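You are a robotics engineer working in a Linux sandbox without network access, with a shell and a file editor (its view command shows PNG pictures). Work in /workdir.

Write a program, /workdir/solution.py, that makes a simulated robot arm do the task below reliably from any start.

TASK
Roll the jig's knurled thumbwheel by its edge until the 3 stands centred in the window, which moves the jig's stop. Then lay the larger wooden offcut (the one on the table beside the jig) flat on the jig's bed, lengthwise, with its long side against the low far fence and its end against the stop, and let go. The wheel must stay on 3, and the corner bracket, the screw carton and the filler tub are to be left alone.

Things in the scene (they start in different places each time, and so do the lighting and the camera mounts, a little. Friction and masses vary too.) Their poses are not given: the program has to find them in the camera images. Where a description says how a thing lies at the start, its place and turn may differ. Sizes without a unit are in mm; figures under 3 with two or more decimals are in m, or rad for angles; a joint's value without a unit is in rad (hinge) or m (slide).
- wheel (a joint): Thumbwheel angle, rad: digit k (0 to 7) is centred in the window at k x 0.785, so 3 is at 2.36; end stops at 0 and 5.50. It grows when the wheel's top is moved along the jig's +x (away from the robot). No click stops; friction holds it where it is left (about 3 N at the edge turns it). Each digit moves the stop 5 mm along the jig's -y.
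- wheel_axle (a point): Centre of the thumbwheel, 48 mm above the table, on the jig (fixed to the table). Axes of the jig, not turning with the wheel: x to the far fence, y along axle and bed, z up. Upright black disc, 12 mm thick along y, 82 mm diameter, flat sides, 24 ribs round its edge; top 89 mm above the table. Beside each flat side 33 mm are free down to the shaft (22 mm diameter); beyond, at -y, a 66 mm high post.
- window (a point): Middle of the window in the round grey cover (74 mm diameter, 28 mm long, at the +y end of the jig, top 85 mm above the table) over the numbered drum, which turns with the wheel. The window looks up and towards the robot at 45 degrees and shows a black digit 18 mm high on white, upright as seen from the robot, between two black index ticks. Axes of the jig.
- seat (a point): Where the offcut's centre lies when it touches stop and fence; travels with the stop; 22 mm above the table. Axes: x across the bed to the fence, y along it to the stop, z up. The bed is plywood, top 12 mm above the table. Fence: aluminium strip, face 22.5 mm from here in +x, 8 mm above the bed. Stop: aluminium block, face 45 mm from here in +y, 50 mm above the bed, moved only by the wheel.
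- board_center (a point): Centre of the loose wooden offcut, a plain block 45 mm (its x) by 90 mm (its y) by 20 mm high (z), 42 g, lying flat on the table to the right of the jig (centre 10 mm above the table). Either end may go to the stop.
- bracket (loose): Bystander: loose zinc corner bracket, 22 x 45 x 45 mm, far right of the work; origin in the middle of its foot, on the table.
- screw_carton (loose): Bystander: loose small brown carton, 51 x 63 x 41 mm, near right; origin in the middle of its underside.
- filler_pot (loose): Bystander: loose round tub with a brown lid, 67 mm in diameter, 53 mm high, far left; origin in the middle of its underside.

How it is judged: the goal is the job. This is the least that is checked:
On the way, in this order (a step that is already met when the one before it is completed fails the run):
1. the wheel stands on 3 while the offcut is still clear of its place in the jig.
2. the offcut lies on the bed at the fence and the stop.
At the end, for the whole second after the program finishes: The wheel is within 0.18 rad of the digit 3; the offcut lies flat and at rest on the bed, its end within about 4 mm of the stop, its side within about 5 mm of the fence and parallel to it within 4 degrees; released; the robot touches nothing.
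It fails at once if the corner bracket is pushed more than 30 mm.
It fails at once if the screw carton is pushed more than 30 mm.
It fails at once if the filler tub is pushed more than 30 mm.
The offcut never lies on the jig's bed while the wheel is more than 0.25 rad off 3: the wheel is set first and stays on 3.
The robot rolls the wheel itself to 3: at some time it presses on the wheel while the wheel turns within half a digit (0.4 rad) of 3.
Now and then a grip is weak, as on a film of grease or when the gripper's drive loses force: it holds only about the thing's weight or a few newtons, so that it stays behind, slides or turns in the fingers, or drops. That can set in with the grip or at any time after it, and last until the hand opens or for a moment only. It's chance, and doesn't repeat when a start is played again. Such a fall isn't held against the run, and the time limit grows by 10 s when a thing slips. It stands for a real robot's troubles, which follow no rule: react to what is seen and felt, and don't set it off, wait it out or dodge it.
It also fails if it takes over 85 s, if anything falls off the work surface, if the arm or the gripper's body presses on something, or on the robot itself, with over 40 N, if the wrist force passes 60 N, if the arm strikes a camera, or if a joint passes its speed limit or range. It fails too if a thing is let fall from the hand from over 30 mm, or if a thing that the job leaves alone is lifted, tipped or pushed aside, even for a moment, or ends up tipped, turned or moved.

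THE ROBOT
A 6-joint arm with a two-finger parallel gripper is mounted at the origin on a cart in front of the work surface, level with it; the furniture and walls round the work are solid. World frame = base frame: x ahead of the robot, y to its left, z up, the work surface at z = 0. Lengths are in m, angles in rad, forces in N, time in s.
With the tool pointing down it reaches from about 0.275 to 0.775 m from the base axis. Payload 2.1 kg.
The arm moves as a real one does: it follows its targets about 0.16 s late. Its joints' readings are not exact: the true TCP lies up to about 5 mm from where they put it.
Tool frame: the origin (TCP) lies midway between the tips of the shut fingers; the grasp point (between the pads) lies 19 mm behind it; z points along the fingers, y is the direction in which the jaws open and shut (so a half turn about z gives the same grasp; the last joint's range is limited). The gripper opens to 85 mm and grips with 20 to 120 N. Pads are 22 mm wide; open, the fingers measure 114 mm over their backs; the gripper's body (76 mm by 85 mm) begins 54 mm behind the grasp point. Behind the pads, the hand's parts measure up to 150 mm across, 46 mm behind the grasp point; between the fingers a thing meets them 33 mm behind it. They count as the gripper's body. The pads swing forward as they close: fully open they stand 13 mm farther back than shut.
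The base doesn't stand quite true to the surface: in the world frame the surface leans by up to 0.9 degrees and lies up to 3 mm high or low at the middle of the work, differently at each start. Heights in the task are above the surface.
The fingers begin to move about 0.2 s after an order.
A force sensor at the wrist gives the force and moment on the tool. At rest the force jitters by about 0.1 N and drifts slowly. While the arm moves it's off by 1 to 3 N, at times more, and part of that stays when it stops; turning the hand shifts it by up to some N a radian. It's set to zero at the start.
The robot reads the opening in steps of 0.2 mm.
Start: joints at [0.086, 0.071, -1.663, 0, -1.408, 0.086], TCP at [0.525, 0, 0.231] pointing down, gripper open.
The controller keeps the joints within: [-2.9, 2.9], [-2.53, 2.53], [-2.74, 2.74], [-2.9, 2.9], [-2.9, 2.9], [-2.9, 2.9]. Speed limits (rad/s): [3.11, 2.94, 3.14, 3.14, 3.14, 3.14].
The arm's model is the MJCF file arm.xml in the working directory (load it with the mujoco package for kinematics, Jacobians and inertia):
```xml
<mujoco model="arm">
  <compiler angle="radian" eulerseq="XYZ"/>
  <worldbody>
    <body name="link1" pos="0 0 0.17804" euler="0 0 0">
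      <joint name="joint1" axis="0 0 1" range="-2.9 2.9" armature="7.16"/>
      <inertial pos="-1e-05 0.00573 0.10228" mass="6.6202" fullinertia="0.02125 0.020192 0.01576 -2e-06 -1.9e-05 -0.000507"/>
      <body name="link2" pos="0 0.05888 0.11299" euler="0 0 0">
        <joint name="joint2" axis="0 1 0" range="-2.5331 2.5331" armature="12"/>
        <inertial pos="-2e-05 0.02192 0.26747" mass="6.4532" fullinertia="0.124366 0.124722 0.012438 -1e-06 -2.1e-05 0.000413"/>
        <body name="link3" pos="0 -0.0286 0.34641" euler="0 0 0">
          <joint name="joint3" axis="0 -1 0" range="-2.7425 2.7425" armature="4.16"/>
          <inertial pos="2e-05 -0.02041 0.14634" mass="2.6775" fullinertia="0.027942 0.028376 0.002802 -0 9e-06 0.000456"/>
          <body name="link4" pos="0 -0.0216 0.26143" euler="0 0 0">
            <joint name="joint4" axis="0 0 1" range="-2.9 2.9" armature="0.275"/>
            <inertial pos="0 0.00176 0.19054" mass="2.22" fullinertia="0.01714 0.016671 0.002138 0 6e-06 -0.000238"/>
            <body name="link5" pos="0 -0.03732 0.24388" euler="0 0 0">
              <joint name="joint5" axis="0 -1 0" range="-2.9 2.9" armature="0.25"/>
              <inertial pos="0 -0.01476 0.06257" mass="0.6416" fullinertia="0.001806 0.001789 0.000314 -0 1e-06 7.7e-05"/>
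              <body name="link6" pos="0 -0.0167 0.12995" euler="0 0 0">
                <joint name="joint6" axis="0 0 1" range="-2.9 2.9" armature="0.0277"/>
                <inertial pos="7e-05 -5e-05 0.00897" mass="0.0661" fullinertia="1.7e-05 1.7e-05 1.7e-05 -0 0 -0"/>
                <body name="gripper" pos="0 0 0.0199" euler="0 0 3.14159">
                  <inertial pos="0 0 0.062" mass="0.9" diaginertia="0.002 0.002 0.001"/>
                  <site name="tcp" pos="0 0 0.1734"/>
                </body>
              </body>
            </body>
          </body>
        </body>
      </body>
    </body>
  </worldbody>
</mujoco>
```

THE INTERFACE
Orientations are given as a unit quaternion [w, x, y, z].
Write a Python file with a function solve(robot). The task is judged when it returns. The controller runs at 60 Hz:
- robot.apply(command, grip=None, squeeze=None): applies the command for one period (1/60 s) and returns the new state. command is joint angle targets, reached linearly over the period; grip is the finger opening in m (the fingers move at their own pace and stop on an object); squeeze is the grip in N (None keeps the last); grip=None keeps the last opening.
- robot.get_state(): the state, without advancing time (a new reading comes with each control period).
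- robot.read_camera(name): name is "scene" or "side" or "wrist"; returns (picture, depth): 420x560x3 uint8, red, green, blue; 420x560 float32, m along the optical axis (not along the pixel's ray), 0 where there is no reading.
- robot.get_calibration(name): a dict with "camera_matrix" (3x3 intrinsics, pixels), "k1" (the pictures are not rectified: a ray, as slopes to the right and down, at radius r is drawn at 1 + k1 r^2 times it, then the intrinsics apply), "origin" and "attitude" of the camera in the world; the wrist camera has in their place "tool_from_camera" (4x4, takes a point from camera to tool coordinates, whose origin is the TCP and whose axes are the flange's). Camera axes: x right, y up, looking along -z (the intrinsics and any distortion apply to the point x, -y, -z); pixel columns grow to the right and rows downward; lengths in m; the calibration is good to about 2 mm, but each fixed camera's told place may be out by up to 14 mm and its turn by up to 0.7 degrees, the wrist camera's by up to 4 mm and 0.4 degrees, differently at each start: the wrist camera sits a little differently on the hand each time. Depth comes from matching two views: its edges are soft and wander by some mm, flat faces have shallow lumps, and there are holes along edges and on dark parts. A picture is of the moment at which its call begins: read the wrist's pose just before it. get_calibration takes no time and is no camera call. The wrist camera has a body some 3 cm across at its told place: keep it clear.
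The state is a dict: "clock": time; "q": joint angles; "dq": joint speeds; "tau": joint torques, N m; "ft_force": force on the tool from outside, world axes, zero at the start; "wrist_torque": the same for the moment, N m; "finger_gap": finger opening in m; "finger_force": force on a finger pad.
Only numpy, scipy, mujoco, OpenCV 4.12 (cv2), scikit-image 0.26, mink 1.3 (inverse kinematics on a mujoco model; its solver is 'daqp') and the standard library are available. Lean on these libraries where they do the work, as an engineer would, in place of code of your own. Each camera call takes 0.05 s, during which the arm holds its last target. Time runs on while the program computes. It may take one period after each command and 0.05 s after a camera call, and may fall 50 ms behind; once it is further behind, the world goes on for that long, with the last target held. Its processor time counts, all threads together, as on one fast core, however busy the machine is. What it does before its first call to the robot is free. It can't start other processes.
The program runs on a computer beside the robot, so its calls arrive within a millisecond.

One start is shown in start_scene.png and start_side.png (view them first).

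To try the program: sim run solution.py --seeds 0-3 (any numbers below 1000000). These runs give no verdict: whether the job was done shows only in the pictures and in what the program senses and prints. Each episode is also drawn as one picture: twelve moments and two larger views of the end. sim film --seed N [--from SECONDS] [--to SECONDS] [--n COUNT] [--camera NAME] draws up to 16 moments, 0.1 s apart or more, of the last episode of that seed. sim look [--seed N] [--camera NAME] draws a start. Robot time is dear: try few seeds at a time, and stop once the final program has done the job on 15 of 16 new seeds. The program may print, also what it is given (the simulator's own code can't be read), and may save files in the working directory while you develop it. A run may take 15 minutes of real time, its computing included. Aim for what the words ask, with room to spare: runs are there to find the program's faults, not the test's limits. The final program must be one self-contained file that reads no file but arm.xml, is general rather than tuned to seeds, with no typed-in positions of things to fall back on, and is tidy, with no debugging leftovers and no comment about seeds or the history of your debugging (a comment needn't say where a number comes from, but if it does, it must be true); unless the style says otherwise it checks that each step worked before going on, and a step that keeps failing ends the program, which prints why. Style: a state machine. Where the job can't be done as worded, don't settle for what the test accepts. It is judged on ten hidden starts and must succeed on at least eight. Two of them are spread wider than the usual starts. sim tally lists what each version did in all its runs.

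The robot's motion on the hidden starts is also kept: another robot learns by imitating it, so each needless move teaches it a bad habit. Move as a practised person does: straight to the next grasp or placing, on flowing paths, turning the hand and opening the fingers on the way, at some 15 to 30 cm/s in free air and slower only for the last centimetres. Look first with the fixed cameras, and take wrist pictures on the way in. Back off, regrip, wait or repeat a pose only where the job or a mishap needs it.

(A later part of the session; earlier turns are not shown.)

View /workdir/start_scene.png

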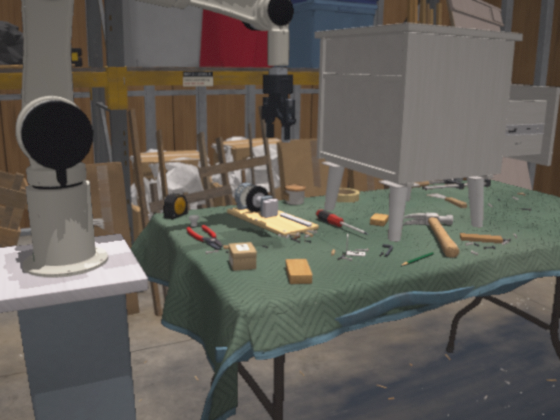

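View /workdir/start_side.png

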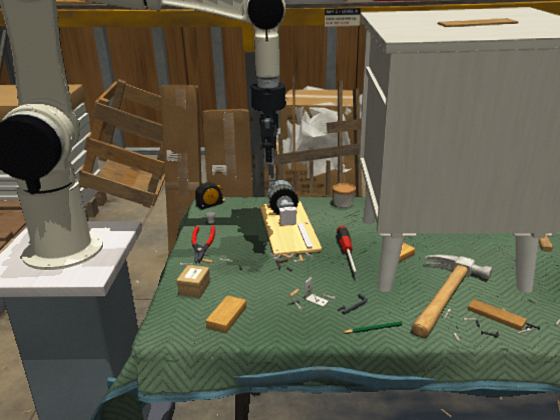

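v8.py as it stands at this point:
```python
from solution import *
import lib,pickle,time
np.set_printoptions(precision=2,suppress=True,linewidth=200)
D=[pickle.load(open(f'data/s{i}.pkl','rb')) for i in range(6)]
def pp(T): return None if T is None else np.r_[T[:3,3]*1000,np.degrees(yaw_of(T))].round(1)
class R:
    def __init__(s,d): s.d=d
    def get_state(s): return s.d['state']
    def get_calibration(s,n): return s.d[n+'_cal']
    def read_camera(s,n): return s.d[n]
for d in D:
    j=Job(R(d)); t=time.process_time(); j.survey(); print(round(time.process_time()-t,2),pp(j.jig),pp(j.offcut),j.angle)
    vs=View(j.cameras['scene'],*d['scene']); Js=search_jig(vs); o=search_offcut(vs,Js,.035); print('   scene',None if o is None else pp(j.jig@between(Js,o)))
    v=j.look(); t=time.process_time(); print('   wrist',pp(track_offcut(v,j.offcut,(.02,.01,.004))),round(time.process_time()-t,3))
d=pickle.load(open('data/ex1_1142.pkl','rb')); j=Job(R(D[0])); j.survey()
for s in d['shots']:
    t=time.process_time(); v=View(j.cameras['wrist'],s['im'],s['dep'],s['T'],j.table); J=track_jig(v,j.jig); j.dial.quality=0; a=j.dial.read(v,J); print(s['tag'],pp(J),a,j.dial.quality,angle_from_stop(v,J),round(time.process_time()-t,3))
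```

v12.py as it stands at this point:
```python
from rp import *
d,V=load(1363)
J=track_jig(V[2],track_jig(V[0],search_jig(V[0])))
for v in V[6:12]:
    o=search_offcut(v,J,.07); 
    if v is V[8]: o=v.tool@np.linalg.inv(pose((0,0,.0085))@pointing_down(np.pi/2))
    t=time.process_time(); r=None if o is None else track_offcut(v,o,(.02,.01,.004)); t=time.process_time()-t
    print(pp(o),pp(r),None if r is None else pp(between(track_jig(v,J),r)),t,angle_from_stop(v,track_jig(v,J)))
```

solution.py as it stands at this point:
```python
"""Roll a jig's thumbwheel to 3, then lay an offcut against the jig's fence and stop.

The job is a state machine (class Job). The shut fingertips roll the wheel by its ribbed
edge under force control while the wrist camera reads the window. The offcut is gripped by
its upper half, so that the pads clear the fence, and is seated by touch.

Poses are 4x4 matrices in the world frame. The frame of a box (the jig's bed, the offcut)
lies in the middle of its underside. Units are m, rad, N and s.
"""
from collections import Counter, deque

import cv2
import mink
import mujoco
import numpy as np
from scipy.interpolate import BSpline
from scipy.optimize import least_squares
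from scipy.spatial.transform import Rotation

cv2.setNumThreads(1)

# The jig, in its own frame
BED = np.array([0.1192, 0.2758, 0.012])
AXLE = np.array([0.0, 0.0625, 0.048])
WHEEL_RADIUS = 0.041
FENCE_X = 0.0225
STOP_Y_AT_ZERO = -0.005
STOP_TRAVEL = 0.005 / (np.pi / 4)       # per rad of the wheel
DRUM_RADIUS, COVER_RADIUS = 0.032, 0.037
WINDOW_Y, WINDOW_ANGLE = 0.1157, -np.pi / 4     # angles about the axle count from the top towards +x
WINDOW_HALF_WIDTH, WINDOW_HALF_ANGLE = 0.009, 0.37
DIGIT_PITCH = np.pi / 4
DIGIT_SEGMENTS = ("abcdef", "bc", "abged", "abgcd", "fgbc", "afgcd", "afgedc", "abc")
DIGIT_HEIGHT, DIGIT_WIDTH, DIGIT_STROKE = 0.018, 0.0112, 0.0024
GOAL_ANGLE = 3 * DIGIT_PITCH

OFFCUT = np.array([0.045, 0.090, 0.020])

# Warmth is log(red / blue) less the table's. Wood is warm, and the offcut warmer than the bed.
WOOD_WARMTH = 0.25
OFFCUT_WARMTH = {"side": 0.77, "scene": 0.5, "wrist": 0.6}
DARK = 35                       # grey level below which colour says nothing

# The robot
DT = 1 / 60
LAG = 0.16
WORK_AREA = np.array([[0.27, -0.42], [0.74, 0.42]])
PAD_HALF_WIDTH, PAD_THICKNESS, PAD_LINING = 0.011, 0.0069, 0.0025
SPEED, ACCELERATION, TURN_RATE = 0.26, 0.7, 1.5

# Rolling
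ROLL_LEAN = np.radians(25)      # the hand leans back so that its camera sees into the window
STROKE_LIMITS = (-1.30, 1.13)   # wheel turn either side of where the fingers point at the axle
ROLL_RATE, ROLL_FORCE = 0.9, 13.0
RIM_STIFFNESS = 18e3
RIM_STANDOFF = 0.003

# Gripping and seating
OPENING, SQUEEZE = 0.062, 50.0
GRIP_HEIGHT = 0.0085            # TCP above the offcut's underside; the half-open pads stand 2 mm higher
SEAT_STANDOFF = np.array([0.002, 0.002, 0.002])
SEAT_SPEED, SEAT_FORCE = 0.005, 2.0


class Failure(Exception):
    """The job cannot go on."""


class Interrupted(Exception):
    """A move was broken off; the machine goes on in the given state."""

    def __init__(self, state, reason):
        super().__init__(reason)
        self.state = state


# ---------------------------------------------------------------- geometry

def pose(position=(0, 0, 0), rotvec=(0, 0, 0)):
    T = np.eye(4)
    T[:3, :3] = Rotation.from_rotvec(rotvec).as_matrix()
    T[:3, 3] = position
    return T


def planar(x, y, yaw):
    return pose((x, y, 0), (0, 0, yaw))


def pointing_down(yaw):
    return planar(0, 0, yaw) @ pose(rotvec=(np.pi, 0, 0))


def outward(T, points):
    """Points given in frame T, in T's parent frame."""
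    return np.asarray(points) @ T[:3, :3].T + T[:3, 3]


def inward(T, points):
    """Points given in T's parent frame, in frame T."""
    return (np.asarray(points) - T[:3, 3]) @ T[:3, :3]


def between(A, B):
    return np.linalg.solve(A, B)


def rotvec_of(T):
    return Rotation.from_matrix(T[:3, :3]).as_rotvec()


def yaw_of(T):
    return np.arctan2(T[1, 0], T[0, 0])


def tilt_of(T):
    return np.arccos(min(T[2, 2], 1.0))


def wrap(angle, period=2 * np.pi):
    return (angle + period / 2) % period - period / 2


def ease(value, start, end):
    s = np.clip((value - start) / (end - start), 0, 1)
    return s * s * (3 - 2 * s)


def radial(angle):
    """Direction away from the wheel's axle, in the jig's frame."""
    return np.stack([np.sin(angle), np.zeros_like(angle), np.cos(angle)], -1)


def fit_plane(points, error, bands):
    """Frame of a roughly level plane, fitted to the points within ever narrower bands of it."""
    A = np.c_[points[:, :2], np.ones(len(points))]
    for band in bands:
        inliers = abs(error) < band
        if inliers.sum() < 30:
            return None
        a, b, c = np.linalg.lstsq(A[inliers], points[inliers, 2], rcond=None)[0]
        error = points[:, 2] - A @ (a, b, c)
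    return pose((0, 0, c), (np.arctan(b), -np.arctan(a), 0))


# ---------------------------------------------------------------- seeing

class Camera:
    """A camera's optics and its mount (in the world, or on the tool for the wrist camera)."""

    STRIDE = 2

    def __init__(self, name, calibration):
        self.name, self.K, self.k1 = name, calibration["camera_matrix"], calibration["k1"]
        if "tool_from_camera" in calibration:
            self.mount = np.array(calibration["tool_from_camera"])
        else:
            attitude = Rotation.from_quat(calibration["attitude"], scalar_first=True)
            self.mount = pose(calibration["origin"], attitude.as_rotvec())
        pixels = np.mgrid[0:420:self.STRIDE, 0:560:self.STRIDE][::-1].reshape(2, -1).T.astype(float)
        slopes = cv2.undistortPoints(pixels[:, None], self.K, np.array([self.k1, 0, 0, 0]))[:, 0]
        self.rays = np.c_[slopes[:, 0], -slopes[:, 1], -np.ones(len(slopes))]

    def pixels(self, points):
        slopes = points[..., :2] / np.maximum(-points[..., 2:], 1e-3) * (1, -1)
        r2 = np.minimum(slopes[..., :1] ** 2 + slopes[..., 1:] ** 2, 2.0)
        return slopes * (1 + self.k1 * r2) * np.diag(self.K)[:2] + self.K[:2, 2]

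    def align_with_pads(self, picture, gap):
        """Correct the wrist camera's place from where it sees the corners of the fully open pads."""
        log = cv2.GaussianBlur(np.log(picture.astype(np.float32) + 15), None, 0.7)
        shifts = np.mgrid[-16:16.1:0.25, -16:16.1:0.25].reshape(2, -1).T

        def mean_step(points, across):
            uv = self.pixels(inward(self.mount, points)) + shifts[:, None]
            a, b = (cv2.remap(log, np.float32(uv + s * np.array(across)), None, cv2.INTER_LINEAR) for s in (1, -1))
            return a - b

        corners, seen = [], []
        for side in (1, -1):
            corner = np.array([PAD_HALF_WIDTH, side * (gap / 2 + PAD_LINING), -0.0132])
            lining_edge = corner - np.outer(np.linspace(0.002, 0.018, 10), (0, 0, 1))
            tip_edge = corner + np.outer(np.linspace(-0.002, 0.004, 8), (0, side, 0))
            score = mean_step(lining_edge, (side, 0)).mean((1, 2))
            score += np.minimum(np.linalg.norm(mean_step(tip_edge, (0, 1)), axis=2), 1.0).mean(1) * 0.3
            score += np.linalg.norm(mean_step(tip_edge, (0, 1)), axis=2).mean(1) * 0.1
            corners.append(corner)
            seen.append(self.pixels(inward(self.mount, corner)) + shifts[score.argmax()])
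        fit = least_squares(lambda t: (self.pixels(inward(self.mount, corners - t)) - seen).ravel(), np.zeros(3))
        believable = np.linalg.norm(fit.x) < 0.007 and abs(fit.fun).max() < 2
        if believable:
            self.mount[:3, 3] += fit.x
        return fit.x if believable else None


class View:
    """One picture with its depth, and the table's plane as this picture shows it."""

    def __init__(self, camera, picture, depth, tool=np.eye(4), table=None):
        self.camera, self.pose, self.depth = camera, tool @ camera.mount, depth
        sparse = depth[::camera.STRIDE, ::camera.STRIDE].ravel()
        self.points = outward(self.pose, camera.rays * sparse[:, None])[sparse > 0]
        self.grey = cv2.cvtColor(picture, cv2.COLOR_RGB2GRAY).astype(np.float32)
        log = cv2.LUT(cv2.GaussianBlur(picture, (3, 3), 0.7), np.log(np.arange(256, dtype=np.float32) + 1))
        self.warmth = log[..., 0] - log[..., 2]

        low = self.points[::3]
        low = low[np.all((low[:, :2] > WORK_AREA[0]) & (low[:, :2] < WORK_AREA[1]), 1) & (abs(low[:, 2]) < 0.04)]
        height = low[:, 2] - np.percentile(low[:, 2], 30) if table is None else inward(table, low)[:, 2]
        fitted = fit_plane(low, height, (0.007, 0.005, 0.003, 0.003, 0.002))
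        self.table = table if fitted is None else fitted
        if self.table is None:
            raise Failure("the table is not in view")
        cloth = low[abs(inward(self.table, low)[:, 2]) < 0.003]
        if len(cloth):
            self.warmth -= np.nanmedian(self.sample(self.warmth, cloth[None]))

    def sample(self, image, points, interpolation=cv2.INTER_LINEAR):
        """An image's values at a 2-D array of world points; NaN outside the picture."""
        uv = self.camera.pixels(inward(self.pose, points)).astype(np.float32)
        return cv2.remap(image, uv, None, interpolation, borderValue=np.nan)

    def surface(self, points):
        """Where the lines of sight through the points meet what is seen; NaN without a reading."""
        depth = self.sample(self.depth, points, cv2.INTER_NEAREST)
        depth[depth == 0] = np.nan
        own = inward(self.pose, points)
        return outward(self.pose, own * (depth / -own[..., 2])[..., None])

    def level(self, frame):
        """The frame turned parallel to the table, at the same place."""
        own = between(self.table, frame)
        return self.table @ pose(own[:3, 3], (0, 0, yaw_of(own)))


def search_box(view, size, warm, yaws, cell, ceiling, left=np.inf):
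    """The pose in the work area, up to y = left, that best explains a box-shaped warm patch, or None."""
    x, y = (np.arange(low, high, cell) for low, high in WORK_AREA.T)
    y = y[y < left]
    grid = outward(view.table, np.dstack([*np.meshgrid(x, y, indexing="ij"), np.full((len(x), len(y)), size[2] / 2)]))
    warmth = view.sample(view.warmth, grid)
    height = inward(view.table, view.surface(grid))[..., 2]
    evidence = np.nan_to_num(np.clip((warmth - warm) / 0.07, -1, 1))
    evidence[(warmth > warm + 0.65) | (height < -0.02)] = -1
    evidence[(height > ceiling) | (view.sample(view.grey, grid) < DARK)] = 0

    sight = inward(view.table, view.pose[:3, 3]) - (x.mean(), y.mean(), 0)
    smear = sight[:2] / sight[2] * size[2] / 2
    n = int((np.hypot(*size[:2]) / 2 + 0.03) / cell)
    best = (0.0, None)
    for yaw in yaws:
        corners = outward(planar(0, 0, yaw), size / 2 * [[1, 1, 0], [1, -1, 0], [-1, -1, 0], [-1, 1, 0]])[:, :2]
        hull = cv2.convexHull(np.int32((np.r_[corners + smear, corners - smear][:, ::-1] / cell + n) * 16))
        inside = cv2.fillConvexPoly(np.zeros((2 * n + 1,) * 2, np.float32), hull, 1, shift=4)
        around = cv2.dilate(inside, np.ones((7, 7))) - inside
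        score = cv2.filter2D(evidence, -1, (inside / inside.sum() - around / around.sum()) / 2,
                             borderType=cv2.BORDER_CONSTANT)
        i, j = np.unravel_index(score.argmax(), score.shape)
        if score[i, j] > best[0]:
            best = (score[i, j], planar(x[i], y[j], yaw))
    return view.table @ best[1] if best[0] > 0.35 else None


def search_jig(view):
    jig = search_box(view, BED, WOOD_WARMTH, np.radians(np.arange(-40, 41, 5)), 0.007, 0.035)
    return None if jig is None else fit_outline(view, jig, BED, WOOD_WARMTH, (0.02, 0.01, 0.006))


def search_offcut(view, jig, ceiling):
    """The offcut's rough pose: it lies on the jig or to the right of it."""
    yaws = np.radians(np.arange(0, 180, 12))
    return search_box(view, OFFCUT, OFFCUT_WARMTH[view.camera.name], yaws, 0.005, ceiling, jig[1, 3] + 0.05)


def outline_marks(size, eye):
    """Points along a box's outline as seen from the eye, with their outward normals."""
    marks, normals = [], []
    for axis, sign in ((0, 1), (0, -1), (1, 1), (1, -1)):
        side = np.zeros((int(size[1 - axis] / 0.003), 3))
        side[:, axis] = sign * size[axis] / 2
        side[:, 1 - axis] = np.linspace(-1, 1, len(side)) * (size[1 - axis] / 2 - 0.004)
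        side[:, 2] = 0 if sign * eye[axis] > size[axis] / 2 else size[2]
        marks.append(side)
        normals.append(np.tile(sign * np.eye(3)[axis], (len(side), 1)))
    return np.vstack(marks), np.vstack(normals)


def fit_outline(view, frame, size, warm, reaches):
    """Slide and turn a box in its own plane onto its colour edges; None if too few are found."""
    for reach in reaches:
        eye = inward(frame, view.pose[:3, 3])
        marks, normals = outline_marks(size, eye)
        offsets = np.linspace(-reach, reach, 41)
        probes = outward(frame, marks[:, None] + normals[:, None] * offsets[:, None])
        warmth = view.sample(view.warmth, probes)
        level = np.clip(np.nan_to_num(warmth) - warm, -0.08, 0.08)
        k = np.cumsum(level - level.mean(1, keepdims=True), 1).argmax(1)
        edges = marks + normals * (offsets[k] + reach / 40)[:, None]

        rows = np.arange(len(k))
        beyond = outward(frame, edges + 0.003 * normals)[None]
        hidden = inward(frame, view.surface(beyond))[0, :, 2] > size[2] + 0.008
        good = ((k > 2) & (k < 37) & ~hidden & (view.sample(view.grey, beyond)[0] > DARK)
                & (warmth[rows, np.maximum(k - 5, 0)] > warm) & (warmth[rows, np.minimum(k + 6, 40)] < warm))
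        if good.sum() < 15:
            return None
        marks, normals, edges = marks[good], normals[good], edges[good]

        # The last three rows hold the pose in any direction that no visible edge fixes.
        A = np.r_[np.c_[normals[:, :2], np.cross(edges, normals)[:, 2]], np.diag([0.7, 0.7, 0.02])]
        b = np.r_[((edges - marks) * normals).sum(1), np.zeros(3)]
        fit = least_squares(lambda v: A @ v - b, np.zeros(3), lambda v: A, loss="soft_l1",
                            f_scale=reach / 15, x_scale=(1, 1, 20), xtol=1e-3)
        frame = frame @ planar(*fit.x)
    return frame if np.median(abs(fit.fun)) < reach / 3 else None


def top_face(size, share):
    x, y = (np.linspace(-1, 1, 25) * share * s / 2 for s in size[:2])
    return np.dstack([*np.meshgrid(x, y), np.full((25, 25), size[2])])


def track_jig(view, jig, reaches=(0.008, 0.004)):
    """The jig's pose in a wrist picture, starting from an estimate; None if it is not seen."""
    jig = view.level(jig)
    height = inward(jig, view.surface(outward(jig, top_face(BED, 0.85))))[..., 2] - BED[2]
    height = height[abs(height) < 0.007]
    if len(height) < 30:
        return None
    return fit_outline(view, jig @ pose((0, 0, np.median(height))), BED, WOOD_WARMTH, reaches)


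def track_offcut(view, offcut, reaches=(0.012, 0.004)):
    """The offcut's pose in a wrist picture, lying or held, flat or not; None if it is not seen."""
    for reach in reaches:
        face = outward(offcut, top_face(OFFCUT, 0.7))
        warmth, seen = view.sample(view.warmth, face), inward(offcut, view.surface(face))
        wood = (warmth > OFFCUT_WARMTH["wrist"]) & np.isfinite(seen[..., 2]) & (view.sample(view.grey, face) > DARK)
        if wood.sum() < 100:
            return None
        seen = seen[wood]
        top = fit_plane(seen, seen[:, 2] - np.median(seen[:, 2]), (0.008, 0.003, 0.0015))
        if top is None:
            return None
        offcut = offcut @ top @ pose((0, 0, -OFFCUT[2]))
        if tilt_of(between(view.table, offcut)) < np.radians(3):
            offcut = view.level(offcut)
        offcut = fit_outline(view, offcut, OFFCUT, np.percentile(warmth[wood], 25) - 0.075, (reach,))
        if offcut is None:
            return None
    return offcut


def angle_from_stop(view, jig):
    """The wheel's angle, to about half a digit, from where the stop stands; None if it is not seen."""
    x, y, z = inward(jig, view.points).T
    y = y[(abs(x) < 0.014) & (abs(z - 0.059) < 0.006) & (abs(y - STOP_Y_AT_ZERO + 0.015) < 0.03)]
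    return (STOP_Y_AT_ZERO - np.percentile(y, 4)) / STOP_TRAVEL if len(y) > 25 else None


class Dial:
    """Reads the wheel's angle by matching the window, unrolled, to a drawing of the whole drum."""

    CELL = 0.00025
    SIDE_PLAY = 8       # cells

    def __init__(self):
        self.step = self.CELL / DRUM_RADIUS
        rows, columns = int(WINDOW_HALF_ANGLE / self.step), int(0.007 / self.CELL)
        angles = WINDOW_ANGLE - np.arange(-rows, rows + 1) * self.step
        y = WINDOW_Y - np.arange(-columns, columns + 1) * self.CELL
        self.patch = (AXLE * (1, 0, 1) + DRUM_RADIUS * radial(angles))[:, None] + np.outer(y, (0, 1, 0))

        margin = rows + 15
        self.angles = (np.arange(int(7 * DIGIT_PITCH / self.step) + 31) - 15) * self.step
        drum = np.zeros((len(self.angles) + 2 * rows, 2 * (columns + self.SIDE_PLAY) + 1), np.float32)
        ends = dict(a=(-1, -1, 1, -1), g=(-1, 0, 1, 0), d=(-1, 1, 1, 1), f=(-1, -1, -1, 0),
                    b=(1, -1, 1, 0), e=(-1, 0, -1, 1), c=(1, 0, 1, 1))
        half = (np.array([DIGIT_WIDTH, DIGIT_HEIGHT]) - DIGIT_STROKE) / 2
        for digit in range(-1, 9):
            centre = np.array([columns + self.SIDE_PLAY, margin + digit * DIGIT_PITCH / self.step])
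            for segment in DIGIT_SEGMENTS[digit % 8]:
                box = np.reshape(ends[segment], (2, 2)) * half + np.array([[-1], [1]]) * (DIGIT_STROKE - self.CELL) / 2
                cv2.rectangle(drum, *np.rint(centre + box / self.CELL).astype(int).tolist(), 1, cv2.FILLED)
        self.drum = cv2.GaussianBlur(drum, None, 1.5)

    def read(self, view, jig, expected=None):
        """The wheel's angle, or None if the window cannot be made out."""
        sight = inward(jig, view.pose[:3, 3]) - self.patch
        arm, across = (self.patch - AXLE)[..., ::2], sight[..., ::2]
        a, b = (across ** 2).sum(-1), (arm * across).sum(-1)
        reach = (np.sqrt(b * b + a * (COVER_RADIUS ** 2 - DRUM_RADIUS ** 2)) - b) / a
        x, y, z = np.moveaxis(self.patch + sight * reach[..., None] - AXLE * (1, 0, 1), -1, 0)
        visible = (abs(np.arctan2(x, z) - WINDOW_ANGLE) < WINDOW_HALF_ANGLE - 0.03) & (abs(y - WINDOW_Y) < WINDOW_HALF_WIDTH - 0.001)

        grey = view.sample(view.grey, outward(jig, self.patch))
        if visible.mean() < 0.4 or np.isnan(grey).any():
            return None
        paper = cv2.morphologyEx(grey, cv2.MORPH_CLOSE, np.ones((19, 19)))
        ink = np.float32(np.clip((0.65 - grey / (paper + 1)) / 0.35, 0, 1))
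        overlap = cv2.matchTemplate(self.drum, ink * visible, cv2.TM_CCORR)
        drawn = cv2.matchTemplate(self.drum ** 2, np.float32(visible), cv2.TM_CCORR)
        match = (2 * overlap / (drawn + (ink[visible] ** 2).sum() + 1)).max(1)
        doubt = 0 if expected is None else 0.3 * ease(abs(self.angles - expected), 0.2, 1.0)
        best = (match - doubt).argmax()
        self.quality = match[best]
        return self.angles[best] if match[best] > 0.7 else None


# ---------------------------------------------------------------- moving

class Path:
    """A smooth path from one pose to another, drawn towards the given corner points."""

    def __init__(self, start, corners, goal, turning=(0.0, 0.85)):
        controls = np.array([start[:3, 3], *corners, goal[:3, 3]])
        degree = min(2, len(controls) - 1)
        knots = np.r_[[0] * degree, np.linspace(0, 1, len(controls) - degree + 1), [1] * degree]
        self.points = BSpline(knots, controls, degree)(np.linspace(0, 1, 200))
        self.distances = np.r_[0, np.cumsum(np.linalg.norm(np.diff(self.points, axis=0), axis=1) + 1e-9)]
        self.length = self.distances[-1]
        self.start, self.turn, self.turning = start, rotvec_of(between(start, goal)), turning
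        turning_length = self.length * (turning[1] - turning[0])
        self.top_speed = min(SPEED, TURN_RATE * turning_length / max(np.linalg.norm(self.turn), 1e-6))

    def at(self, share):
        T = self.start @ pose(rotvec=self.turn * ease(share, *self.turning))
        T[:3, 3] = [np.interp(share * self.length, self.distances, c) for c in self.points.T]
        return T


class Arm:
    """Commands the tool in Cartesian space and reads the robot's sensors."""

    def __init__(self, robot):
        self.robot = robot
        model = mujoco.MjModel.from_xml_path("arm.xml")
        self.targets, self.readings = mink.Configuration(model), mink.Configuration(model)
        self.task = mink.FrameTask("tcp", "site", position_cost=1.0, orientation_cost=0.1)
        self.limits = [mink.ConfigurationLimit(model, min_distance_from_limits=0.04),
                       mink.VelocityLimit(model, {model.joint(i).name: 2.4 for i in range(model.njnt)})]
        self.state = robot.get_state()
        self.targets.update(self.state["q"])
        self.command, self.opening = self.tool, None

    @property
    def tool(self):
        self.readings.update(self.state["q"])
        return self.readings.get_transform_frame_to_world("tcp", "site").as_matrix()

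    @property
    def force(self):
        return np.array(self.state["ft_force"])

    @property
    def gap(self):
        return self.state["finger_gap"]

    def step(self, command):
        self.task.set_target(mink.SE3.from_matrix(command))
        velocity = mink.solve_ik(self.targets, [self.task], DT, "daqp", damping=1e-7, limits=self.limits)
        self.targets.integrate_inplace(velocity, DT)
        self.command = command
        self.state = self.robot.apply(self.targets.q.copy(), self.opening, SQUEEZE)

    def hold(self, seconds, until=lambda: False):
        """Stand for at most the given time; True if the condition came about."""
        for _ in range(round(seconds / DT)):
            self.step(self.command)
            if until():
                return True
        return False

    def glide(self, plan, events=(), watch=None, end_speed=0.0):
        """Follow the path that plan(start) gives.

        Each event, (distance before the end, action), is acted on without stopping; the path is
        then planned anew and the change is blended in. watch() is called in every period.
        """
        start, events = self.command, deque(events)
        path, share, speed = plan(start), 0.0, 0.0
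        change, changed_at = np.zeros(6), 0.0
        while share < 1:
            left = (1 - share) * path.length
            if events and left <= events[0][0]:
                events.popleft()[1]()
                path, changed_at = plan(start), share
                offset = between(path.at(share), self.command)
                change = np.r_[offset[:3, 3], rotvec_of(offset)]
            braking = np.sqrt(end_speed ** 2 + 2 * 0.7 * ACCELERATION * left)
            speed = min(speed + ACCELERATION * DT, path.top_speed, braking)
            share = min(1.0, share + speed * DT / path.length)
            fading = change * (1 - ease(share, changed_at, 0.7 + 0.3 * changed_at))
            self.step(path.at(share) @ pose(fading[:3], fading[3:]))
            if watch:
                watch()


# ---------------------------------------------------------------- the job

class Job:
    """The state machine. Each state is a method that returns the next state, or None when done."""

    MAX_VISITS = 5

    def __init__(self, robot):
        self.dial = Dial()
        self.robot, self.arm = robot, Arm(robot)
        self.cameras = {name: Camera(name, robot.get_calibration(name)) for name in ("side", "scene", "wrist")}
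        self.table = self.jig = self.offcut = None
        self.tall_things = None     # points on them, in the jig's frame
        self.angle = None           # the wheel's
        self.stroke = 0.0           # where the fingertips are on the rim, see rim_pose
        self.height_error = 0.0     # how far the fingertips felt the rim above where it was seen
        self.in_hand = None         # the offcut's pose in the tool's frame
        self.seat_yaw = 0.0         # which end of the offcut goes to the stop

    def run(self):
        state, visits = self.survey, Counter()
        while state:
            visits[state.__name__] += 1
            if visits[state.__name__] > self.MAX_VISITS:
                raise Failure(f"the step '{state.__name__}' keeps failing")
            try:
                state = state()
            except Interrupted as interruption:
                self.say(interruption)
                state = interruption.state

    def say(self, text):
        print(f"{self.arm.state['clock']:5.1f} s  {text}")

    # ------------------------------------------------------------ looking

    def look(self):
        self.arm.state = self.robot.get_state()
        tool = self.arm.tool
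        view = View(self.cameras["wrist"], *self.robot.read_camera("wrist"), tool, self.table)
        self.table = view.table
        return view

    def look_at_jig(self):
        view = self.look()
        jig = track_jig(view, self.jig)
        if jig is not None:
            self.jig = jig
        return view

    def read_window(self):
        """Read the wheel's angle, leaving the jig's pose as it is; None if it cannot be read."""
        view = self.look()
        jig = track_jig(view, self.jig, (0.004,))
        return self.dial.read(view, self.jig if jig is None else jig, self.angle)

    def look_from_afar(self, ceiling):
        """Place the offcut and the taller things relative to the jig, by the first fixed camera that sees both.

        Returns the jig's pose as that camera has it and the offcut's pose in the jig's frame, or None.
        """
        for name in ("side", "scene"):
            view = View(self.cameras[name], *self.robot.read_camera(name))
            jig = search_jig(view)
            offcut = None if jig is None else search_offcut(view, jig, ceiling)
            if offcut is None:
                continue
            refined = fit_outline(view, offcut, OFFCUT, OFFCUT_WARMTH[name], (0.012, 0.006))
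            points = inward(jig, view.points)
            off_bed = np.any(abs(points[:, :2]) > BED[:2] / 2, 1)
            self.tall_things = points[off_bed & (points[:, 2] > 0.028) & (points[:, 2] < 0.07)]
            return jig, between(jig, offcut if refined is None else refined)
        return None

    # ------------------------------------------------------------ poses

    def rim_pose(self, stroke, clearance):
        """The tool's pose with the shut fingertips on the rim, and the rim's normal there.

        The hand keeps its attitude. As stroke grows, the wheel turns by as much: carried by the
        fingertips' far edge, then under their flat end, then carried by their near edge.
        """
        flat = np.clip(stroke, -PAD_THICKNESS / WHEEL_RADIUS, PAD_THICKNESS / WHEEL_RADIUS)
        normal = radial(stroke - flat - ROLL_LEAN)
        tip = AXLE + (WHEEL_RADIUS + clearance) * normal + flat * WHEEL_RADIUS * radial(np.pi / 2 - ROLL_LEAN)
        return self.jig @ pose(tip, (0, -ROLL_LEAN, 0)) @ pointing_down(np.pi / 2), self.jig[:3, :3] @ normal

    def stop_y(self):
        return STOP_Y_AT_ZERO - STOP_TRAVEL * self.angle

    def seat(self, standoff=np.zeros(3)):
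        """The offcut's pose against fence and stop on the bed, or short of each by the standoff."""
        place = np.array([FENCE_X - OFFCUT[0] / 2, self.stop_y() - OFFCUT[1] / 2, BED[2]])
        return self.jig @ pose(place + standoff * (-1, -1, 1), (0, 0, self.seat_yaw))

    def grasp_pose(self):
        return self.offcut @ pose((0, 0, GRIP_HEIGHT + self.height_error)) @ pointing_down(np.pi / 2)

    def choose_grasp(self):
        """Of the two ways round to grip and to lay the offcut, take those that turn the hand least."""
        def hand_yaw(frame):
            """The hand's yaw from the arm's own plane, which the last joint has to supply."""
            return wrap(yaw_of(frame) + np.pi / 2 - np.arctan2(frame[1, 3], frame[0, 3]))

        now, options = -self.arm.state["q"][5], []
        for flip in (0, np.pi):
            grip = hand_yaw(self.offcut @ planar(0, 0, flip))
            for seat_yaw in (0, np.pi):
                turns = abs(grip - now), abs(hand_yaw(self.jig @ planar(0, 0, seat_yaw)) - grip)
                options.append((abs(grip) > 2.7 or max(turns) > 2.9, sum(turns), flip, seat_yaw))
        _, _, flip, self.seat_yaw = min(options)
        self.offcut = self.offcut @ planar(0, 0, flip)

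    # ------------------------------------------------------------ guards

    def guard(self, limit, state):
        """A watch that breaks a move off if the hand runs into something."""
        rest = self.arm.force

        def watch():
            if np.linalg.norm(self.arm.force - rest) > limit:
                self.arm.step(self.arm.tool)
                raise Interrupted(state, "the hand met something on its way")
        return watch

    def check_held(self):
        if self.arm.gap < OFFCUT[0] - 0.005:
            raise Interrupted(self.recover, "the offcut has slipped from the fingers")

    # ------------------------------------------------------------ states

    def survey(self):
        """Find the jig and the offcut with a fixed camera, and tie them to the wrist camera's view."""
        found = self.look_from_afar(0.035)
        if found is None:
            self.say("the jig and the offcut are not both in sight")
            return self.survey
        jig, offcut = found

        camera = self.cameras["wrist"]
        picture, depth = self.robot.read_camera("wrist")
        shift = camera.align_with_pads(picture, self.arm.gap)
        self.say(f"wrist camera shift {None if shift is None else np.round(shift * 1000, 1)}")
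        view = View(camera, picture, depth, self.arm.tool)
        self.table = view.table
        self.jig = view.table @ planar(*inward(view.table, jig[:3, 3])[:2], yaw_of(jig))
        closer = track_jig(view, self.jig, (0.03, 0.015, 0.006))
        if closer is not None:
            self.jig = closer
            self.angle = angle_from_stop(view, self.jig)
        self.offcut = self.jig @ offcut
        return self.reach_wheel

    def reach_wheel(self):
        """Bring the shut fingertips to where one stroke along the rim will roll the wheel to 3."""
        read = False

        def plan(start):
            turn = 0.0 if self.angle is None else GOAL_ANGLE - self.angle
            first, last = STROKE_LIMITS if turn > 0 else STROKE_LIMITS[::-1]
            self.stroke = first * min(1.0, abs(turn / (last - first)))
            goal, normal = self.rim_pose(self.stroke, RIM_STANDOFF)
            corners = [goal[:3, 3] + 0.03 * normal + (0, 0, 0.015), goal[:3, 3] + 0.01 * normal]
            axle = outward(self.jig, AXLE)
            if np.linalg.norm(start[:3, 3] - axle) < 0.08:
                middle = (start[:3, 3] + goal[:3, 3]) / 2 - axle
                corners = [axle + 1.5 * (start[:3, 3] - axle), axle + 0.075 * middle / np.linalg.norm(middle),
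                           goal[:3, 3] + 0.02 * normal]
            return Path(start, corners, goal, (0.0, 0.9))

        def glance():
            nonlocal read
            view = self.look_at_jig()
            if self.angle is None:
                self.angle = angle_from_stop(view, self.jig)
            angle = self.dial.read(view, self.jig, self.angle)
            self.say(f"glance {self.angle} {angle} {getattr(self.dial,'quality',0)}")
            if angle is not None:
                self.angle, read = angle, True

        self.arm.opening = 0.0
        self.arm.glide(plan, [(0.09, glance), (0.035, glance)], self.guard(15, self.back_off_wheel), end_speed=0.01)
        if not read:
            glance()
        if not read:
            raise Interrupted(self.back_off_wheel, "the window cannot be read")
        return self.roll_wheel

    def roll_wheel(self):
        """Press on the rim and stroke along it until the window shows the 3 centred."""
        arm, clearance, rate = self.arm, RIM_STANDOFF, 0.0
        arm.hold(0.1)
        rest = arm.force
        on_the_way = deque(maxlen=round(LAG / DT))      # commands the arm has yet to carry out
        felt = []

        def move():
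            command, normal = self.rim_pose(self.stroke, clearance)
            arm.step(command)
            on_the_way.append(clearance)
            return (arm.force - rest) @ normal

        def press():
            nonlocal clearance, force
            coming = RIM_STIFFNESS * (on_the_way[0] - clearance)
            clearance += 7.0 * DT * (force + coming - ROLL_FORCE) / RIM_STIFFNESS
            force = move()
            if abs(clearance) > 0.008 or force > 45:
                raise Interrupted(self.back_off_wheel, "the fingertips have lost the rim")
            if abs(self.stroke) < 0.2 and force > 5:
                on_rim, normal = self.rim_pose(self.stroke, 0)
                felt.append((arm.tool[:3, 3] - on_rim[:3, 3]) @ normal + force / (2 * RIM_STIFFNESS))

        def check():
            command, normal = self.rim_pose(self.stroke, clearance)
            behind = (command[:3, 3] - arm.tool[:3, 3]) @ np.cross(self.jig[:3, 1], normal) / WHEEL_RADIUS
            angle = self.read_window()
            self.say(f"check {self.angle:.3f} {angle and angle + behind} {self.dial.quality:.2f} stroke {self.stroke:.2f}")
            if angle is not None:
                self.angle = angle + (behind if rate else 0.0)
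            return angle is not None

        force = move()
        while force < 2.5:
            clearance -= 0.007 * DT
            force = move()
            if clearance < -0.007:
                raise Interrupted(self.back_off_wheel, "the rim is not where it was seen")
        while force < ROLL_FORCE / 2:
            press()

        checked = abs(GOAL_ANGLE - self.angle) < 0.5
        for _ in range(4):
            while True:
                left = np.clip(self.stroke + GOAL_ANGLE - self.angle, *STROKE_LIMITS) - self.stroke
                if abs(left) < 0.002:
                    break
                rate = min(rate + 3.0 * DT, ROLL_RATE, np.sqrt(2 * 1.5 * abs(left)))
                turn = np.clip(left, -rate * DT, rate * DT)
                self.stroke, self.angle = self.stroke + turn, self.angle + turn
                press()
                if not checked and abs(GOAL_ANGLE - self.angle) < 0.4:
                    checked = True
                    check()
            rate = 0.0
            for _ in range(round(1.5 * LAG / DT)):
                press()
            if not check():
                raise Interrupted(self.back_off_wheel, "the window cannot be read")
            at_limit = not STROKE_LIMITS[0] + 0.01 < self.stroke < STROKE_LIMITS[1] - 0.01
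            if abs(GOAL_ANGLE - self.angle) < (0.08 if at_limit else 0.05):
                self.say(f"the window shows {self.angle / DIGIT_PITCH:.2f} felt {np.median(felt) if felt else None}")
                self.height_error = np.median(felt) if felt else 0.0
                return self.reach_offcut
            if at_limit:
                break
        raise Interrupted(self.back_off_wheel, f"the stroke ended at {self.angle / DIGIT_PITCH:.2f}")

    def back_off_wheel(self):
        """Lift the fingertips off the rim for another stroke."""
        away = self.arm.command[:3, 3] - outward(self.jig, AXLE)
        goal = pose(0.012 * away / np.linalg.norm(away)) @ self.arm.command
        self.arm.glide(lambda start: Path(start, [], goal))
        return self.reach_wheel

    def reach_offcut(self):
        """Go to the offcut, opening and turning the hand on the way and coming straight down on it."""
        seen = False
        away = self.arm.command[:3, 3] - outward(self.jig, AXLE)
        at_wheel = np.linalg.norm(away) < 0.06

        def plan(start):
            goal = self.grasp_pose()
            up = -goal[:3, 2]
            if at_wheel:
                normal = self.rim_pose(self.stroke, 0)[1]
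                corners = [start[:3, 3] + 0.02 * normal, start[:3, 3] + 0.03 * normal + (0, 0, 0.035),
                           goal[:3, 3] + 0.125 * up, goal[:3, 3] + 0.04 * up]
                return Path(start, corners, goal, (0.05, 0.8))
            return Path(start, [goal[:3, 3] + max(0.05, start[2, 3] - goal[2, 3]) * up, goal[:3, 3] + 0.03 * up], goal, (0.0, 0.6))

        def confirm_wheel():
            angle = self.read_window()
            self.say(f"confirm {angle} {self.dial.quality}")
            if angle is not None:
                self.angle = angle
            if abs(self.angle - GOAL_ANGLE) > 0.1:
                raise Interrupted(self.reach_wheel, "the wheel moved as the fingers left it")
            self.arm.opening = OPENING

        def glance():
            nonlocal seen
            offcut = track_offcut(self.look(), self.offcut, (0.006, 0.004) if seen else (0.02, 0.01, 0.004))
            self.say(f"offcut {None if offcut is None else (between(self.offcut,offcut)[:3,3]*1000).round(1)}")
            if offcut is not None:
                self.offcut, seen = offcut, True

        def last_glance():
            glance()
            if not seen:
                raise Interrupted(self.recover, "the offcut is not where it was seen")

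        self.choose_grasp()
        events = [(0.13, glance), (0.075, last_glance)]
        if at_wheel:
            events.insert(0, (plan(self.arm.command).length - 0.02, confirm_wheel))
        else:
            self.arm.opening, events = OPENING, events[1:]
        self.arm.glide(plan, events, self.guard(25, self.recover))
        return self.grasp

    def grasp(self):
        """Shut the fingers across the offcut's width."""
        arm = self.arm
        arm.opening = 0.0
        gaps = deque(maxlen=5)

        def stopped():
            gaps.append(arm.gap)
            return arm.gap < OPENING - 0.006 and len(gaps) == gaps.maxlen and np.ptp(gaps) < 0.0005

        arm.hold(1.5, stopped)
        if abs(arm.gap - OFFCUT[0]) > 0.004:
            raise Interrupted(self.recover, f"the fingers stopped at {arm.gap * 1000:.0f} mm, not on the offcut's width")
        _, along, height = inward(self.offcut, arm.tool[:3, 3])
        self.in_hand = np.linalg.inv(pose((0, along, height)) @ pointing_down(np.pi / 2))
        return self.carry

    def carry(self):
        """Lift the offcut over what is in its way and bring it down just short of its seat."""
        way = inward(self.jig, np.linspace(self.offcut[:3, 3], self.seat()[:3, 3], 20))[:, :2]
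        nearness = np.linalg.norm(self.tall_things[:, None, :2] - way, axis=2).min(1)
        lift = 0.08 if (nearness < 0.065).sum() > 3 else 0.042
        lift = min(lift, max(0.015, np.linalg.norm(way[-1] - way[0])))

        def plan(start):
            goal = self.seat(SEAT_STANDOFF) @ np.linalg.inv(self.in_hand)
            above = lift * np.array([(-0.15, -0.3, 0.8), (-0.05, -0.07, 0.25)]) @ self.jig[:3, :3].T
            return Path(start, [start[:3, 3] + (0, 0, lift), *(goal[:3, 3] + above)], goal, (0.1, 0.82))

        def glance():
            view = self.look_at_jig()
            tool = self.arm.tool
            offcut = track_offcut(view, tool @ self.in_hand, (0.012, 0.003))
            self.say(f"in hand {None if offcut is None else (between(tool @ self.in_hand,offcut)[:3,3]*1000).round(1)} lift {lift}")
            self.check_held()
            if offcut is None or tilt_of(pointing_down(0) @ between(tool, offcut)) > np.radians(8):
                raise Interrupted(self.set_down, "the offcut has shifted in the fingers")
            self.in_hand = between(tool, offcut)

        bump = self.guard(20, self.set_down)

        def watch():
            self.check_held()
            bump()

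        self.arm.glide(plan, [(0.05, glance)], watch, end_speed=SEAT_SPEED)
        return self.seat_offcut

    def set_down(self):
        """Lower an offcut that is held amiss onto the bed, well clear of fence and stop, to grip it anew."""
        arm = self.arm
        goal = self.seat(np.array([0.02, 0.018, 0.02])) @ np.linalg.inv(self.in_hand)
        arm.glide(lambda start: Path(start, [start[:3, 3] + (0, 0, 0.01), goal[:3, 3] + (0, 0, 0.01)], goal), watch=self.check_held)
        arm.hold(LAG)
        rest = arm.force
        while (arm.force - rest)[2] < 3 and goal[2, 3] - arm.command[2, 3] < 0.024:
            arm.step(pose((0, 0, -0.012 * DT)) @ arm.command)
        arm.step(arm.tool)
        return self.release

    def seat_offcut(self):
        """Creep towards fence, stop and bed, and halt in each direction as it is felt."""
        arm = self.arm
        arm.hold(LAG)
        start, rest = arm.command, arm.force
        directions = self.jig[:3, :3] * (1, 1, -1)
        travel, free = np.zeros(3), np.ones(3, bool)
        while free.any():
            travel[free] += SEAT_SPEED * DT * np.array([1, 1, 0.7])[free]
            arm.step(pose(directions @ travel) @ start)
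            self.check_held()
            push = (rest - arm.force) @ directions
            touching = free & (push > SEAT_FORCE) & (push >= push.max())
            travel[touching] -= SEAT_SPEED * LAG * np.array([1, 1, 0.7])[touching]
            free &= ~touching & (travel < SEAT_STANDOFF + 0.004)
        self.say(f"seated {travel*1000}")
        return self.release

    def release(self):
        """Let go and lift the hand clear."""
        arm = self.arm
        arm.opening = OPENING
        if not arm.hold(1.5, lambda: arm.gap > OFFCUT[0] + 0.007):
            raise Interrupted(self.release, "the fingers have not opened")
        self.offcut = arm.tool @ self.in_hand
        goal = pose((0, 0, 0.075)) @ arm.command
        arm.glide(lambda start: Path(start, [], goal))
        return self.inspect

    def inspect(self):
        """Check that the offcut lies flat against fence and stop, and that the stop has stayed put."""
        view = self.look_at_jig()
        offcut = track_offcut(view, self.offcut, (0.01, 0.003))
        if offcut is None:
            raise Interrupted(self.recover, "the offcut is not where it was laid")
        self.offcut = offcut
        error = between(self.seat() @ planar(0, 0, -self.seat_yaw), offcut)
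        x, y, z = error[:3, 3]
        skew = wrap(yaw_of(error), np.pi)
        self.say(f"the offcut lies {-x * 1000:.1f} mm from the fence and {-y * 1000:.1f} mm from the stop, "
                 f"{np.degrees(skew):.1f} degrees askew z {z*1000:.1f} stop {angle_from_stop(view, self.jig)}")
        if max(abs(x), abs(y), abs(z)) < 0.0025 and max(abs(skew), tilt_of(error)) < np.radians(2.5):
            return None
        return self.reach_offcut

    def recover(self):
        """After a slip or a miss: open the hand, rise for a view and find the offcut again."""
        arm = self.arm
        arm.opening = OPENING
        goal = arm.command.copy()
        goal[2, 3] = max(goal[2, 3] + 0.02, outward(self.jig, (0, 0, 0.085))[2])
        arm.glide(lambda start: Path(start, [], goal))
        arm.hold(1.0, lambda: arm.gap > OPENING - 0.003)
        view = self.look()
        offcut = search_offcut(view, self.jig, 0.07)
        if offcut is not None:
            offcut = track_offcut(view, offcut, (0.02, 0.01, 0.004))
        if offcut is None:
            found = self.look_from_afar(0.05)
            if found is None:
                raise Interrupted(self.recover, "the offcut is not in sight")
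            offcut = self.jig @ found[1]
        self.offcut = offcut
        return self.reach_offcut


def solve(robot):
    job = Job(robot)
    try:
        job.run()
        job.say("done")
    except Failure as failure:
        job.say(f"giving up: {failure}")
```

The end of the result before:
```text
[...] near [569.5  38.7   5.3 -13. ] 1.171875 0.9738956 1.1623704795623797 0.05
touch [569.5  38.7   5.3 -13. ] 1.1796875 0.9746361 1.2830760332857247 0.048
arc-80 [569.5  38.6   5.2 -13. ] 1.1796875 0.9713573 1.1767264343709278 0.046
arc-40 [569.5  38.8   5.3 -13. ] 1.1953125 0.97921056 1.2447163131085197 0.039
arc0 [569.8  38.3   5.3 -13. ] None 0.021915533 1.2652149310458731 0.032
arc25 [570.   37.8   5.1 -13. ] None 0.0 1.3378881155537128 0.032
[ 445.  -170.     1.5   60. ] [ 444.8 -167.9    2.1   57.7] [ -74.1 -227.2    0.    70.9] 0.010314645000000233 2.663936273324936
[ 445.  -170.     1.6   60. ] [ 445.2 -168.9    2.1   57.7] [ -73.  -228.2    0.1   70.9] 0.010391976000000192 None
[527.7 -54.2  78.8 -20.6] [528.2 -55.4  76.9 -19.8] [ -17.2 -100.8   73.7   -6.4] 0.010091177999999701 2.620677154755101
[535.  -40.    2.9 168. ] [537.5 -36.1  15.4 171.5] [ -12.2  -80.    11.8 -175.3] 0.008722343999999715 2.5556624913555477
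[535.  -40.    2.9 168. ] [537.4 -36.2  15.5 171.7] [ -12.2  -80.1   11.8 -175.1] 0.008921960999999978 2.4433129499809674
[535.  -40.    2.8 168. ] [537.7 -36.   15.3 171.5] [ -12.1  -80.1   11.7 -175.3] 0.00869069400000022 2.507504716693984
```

```bash
cd /workdir; python - <<'E'
s=open('solution.py').read()
def rep(a,b,n=1):
    global s
    assert s.count(a)>=1,a
    s=s.replace(a,b)
rep('''        offcut = fit_outline(view, offcut, OFFCUT, np.percentile(warmth[wood], 25) - 0.075, (reach,))
''','''
        # Against the bed, only a small drop in warmth marks the offcut's edge.
        marks, normals = outline_marks(OFFCUT, inward(offcut, view.pose[:3, 3]))
        around = view.sample(view.warmth, outward(offcut, marks + normals * (reach + 0.002))[None])
        drop = 0.075 if (around > WOOD_WARMTH).mean() > 0.15 else 0.3
        offcut = fit_outline(view, offcut, OFFCUT, np.percentile(warmth[wood], 25) - drop, (reach,))
''')
rep("OFFCUT, OFFCUT_WARMTH[name], (0.012, 0.006))","OFFCUT, 0.65 * OFFCUT_WARMTH[name], (0.012, 0.006))")
open('solution.py','w').write(s)
E
python v8.py | head -24; python v12.py;  cat solution.py rec_tail.py > dev.py; sim run dev.py --seeds 0-1
```

```text
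  0.0 s  wrist camera shift [ 2.8 -1.1  1.8]
0.39 [569.9  38.    4.6 -13.2] [ 447.4 -165.5    1.3   57.1] 1.1646420084450377
   scene [ 447.4 -163.6    1.4   61.1]
   wrist [ 446.5 -167.1    1.2   57.4] 0.024
  0.0 s  wrist camera shift [2.1 3.3 1.4]
0.38 [568.  128.1  -0.6  13.5] [478.3 -76.7   0.1   4. ] 0.5171576312387406
   scene [477.6 -77.4   0.1   0.4]
   wrist [477.1 -79.1   0.1   2.8] 0.025
  0.0 s  wrist camera shift [ 3.7 -0.3 -0.6]
0.37 [522.3  87.6   0.9 -11.3] [ 520.4 -141.1   -0.7   94.1] 0.8081179933050546
   scene [ 519.8 -138.    -0.7  108.1]
   wrist [ 518.1 -142.7   -0.9   93.2] 0.024
  0.0 s  wrist camera shift [0.2 0.2 2.7]
0.38 [517.5  56.   -2.2   2.9] [ 436.1 -260.9   -5.9  150.8] 0.18810944238972663
   scene [ 435.  -268.2   -6.   156.2]
   wrist [ 435.3 -261.9   -6.3  150.9] 0.023
  0.0 s  wrist camera shift [-0.4  0.3 -2.4]
0.39 [556.7 194.3   3.  -11.3] [ 390.3 -194.3    4.6   19.4] 1.3125897034876837
   scene [ 388.7 -198.     4.7   12.2]
   wrist [ 388.2 -198.1    4.5   19.9] 0.025
  0.0 s  wrist camera shift [-2.6 -0.8 -0.4]
0.45 [593.9  95.4  -0.5  -5.8] [ 421.8 -132.    -4.2    0.5] 0.09609495218735352
   scene [ 422.6 -125.8   -4.1  167.7]
   wrist [ 420.8 -130.9   -3.9    0.4] 0.025
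[ 445.  -170.     1.5   60. ] [ 445.6 -168.     2.1   57.3] [ -73.2 -227.1    0.    70.5] 0.013528975999999915 2.663936273324936
[ 445.  -170.     1.6   60. ] [ 445.2 -168.8    2.2   57.3] [ -72.9 -228.1    0.1   70.5] 0.013023910999999888 None
[527.7 -54.2  78.8 -20.6] [528.2 -55.4  76.9 -19.8] [ -17.2 -100.8   73.7   -6.4] 0.012499317000000065 2.620677154755101
[535.  -40.    2.9 168. ] [537.9 -36.   15.4 171.4] [ -11.8  -79.8   11.8 -175.4] 0.015712517999999953 2.5556624913555477
[535.  -40.    2.9 168. ] [537.9 -36.1  15.4 171.4] [ -11.7  -79.8   11.7 -175.5] 0.016245575000000123 2.4433129499809674
[535.  -40.    2.8 168. ] [537.9 -35.8  15.3 171.4] [ -11.9  -79.9   11.7 -175.4] 0.015204991000000057 2.507504716693984
seed 0: ran (12.97 s, 0.31 s of it while the program computed)
  peaks (forces smoothed over 0.04 s; joint_speed as a share of its limit): {'wrist_N': 19.71, 'joint_speed': 0.61}
  printed:
      0.0 s  wrist camera shift [ 2.8 -1.1  1.8]
      1.0 s  glance 1.1237260792451917 1.140625 0.9536698460578918
      1.4 s  glance 1.140625 1.140625 0.9760783910751343
      3.6 s  check 1.958 1.9587963188162916 0.97 stroke 0.17
      4.6 s  check 2.355 2.348103779888037 0.96 stroke 0.56
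      4.6 s  the window shows 3.01 felt -0.00013492646424542395
      4.9 s  confirm 2.3671875 0.9673723578453064
      6.1 s  offcut [ 3.1 -0.   0.8]
      6.4 s  offcut [0.9 0.1 0.1]
      8.8 s  in hand [ 0.9 -0.5 -0.3] lift 0.042
     10.6 s  seated [ 2.45       -0.21666667  3.115     ]
     11.5 s  the offcut lies 0.8 mm from the fence and 1.8 mm from the stop, -0.2 degrees askew z -0.2 stop 2.5339949916296565
     11.5 s  done
    data/run_1522.pkl
seed 1: ran (13.12 s, 0.24 s of it while the program computed)
  peaks (forces smoothed over 0.04 s; joint_speed as a share of its limit): {'wrist_N': 37.06, 'joint_speed': 0.52}
  printed:
      0.0 s  wrist camera shift [2.1 3.3 1.4]
      1.4 s  glance 0.5103611725274358 None 0
      1.7 s  glance 0.5103611725274358 0.4453125 0.9129332900047302
      4.8 s  check 1.968 1.8796392515429043 0.87 stroke 0.50
      5.8 s  check 2.355 2.319874083790724 0.94 stroke 0.98
      5.8 s  the window shows 2.96 felt 0.0012288995546503039
      6.1 s  confirm 2.3359375 0.9480900168418884
      7.3 s  offcut [-2.1 -1.1  0.5]
      7.6 s  offcut [-0.1  0.3 -0.1]
      9.4 s  in hand [ 1.  -0.3  0. ] lift 0.042
     10.8 s  seated [ 3.2  -0.05  1.89]
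     11.8 s  the offcut lies 0.5 mm from the fence and 1.5 mm from the stop, -0.5 degrees askew z 0.0 stop 2.457584246079873
     11.8 s  done
    data/run_1523.pkl
seed 0 drawn, picture: /workdir/pics/film_10_0.png
seed 1 drawn, picture: /workdir/pics/film_10_1.png
2 run
```

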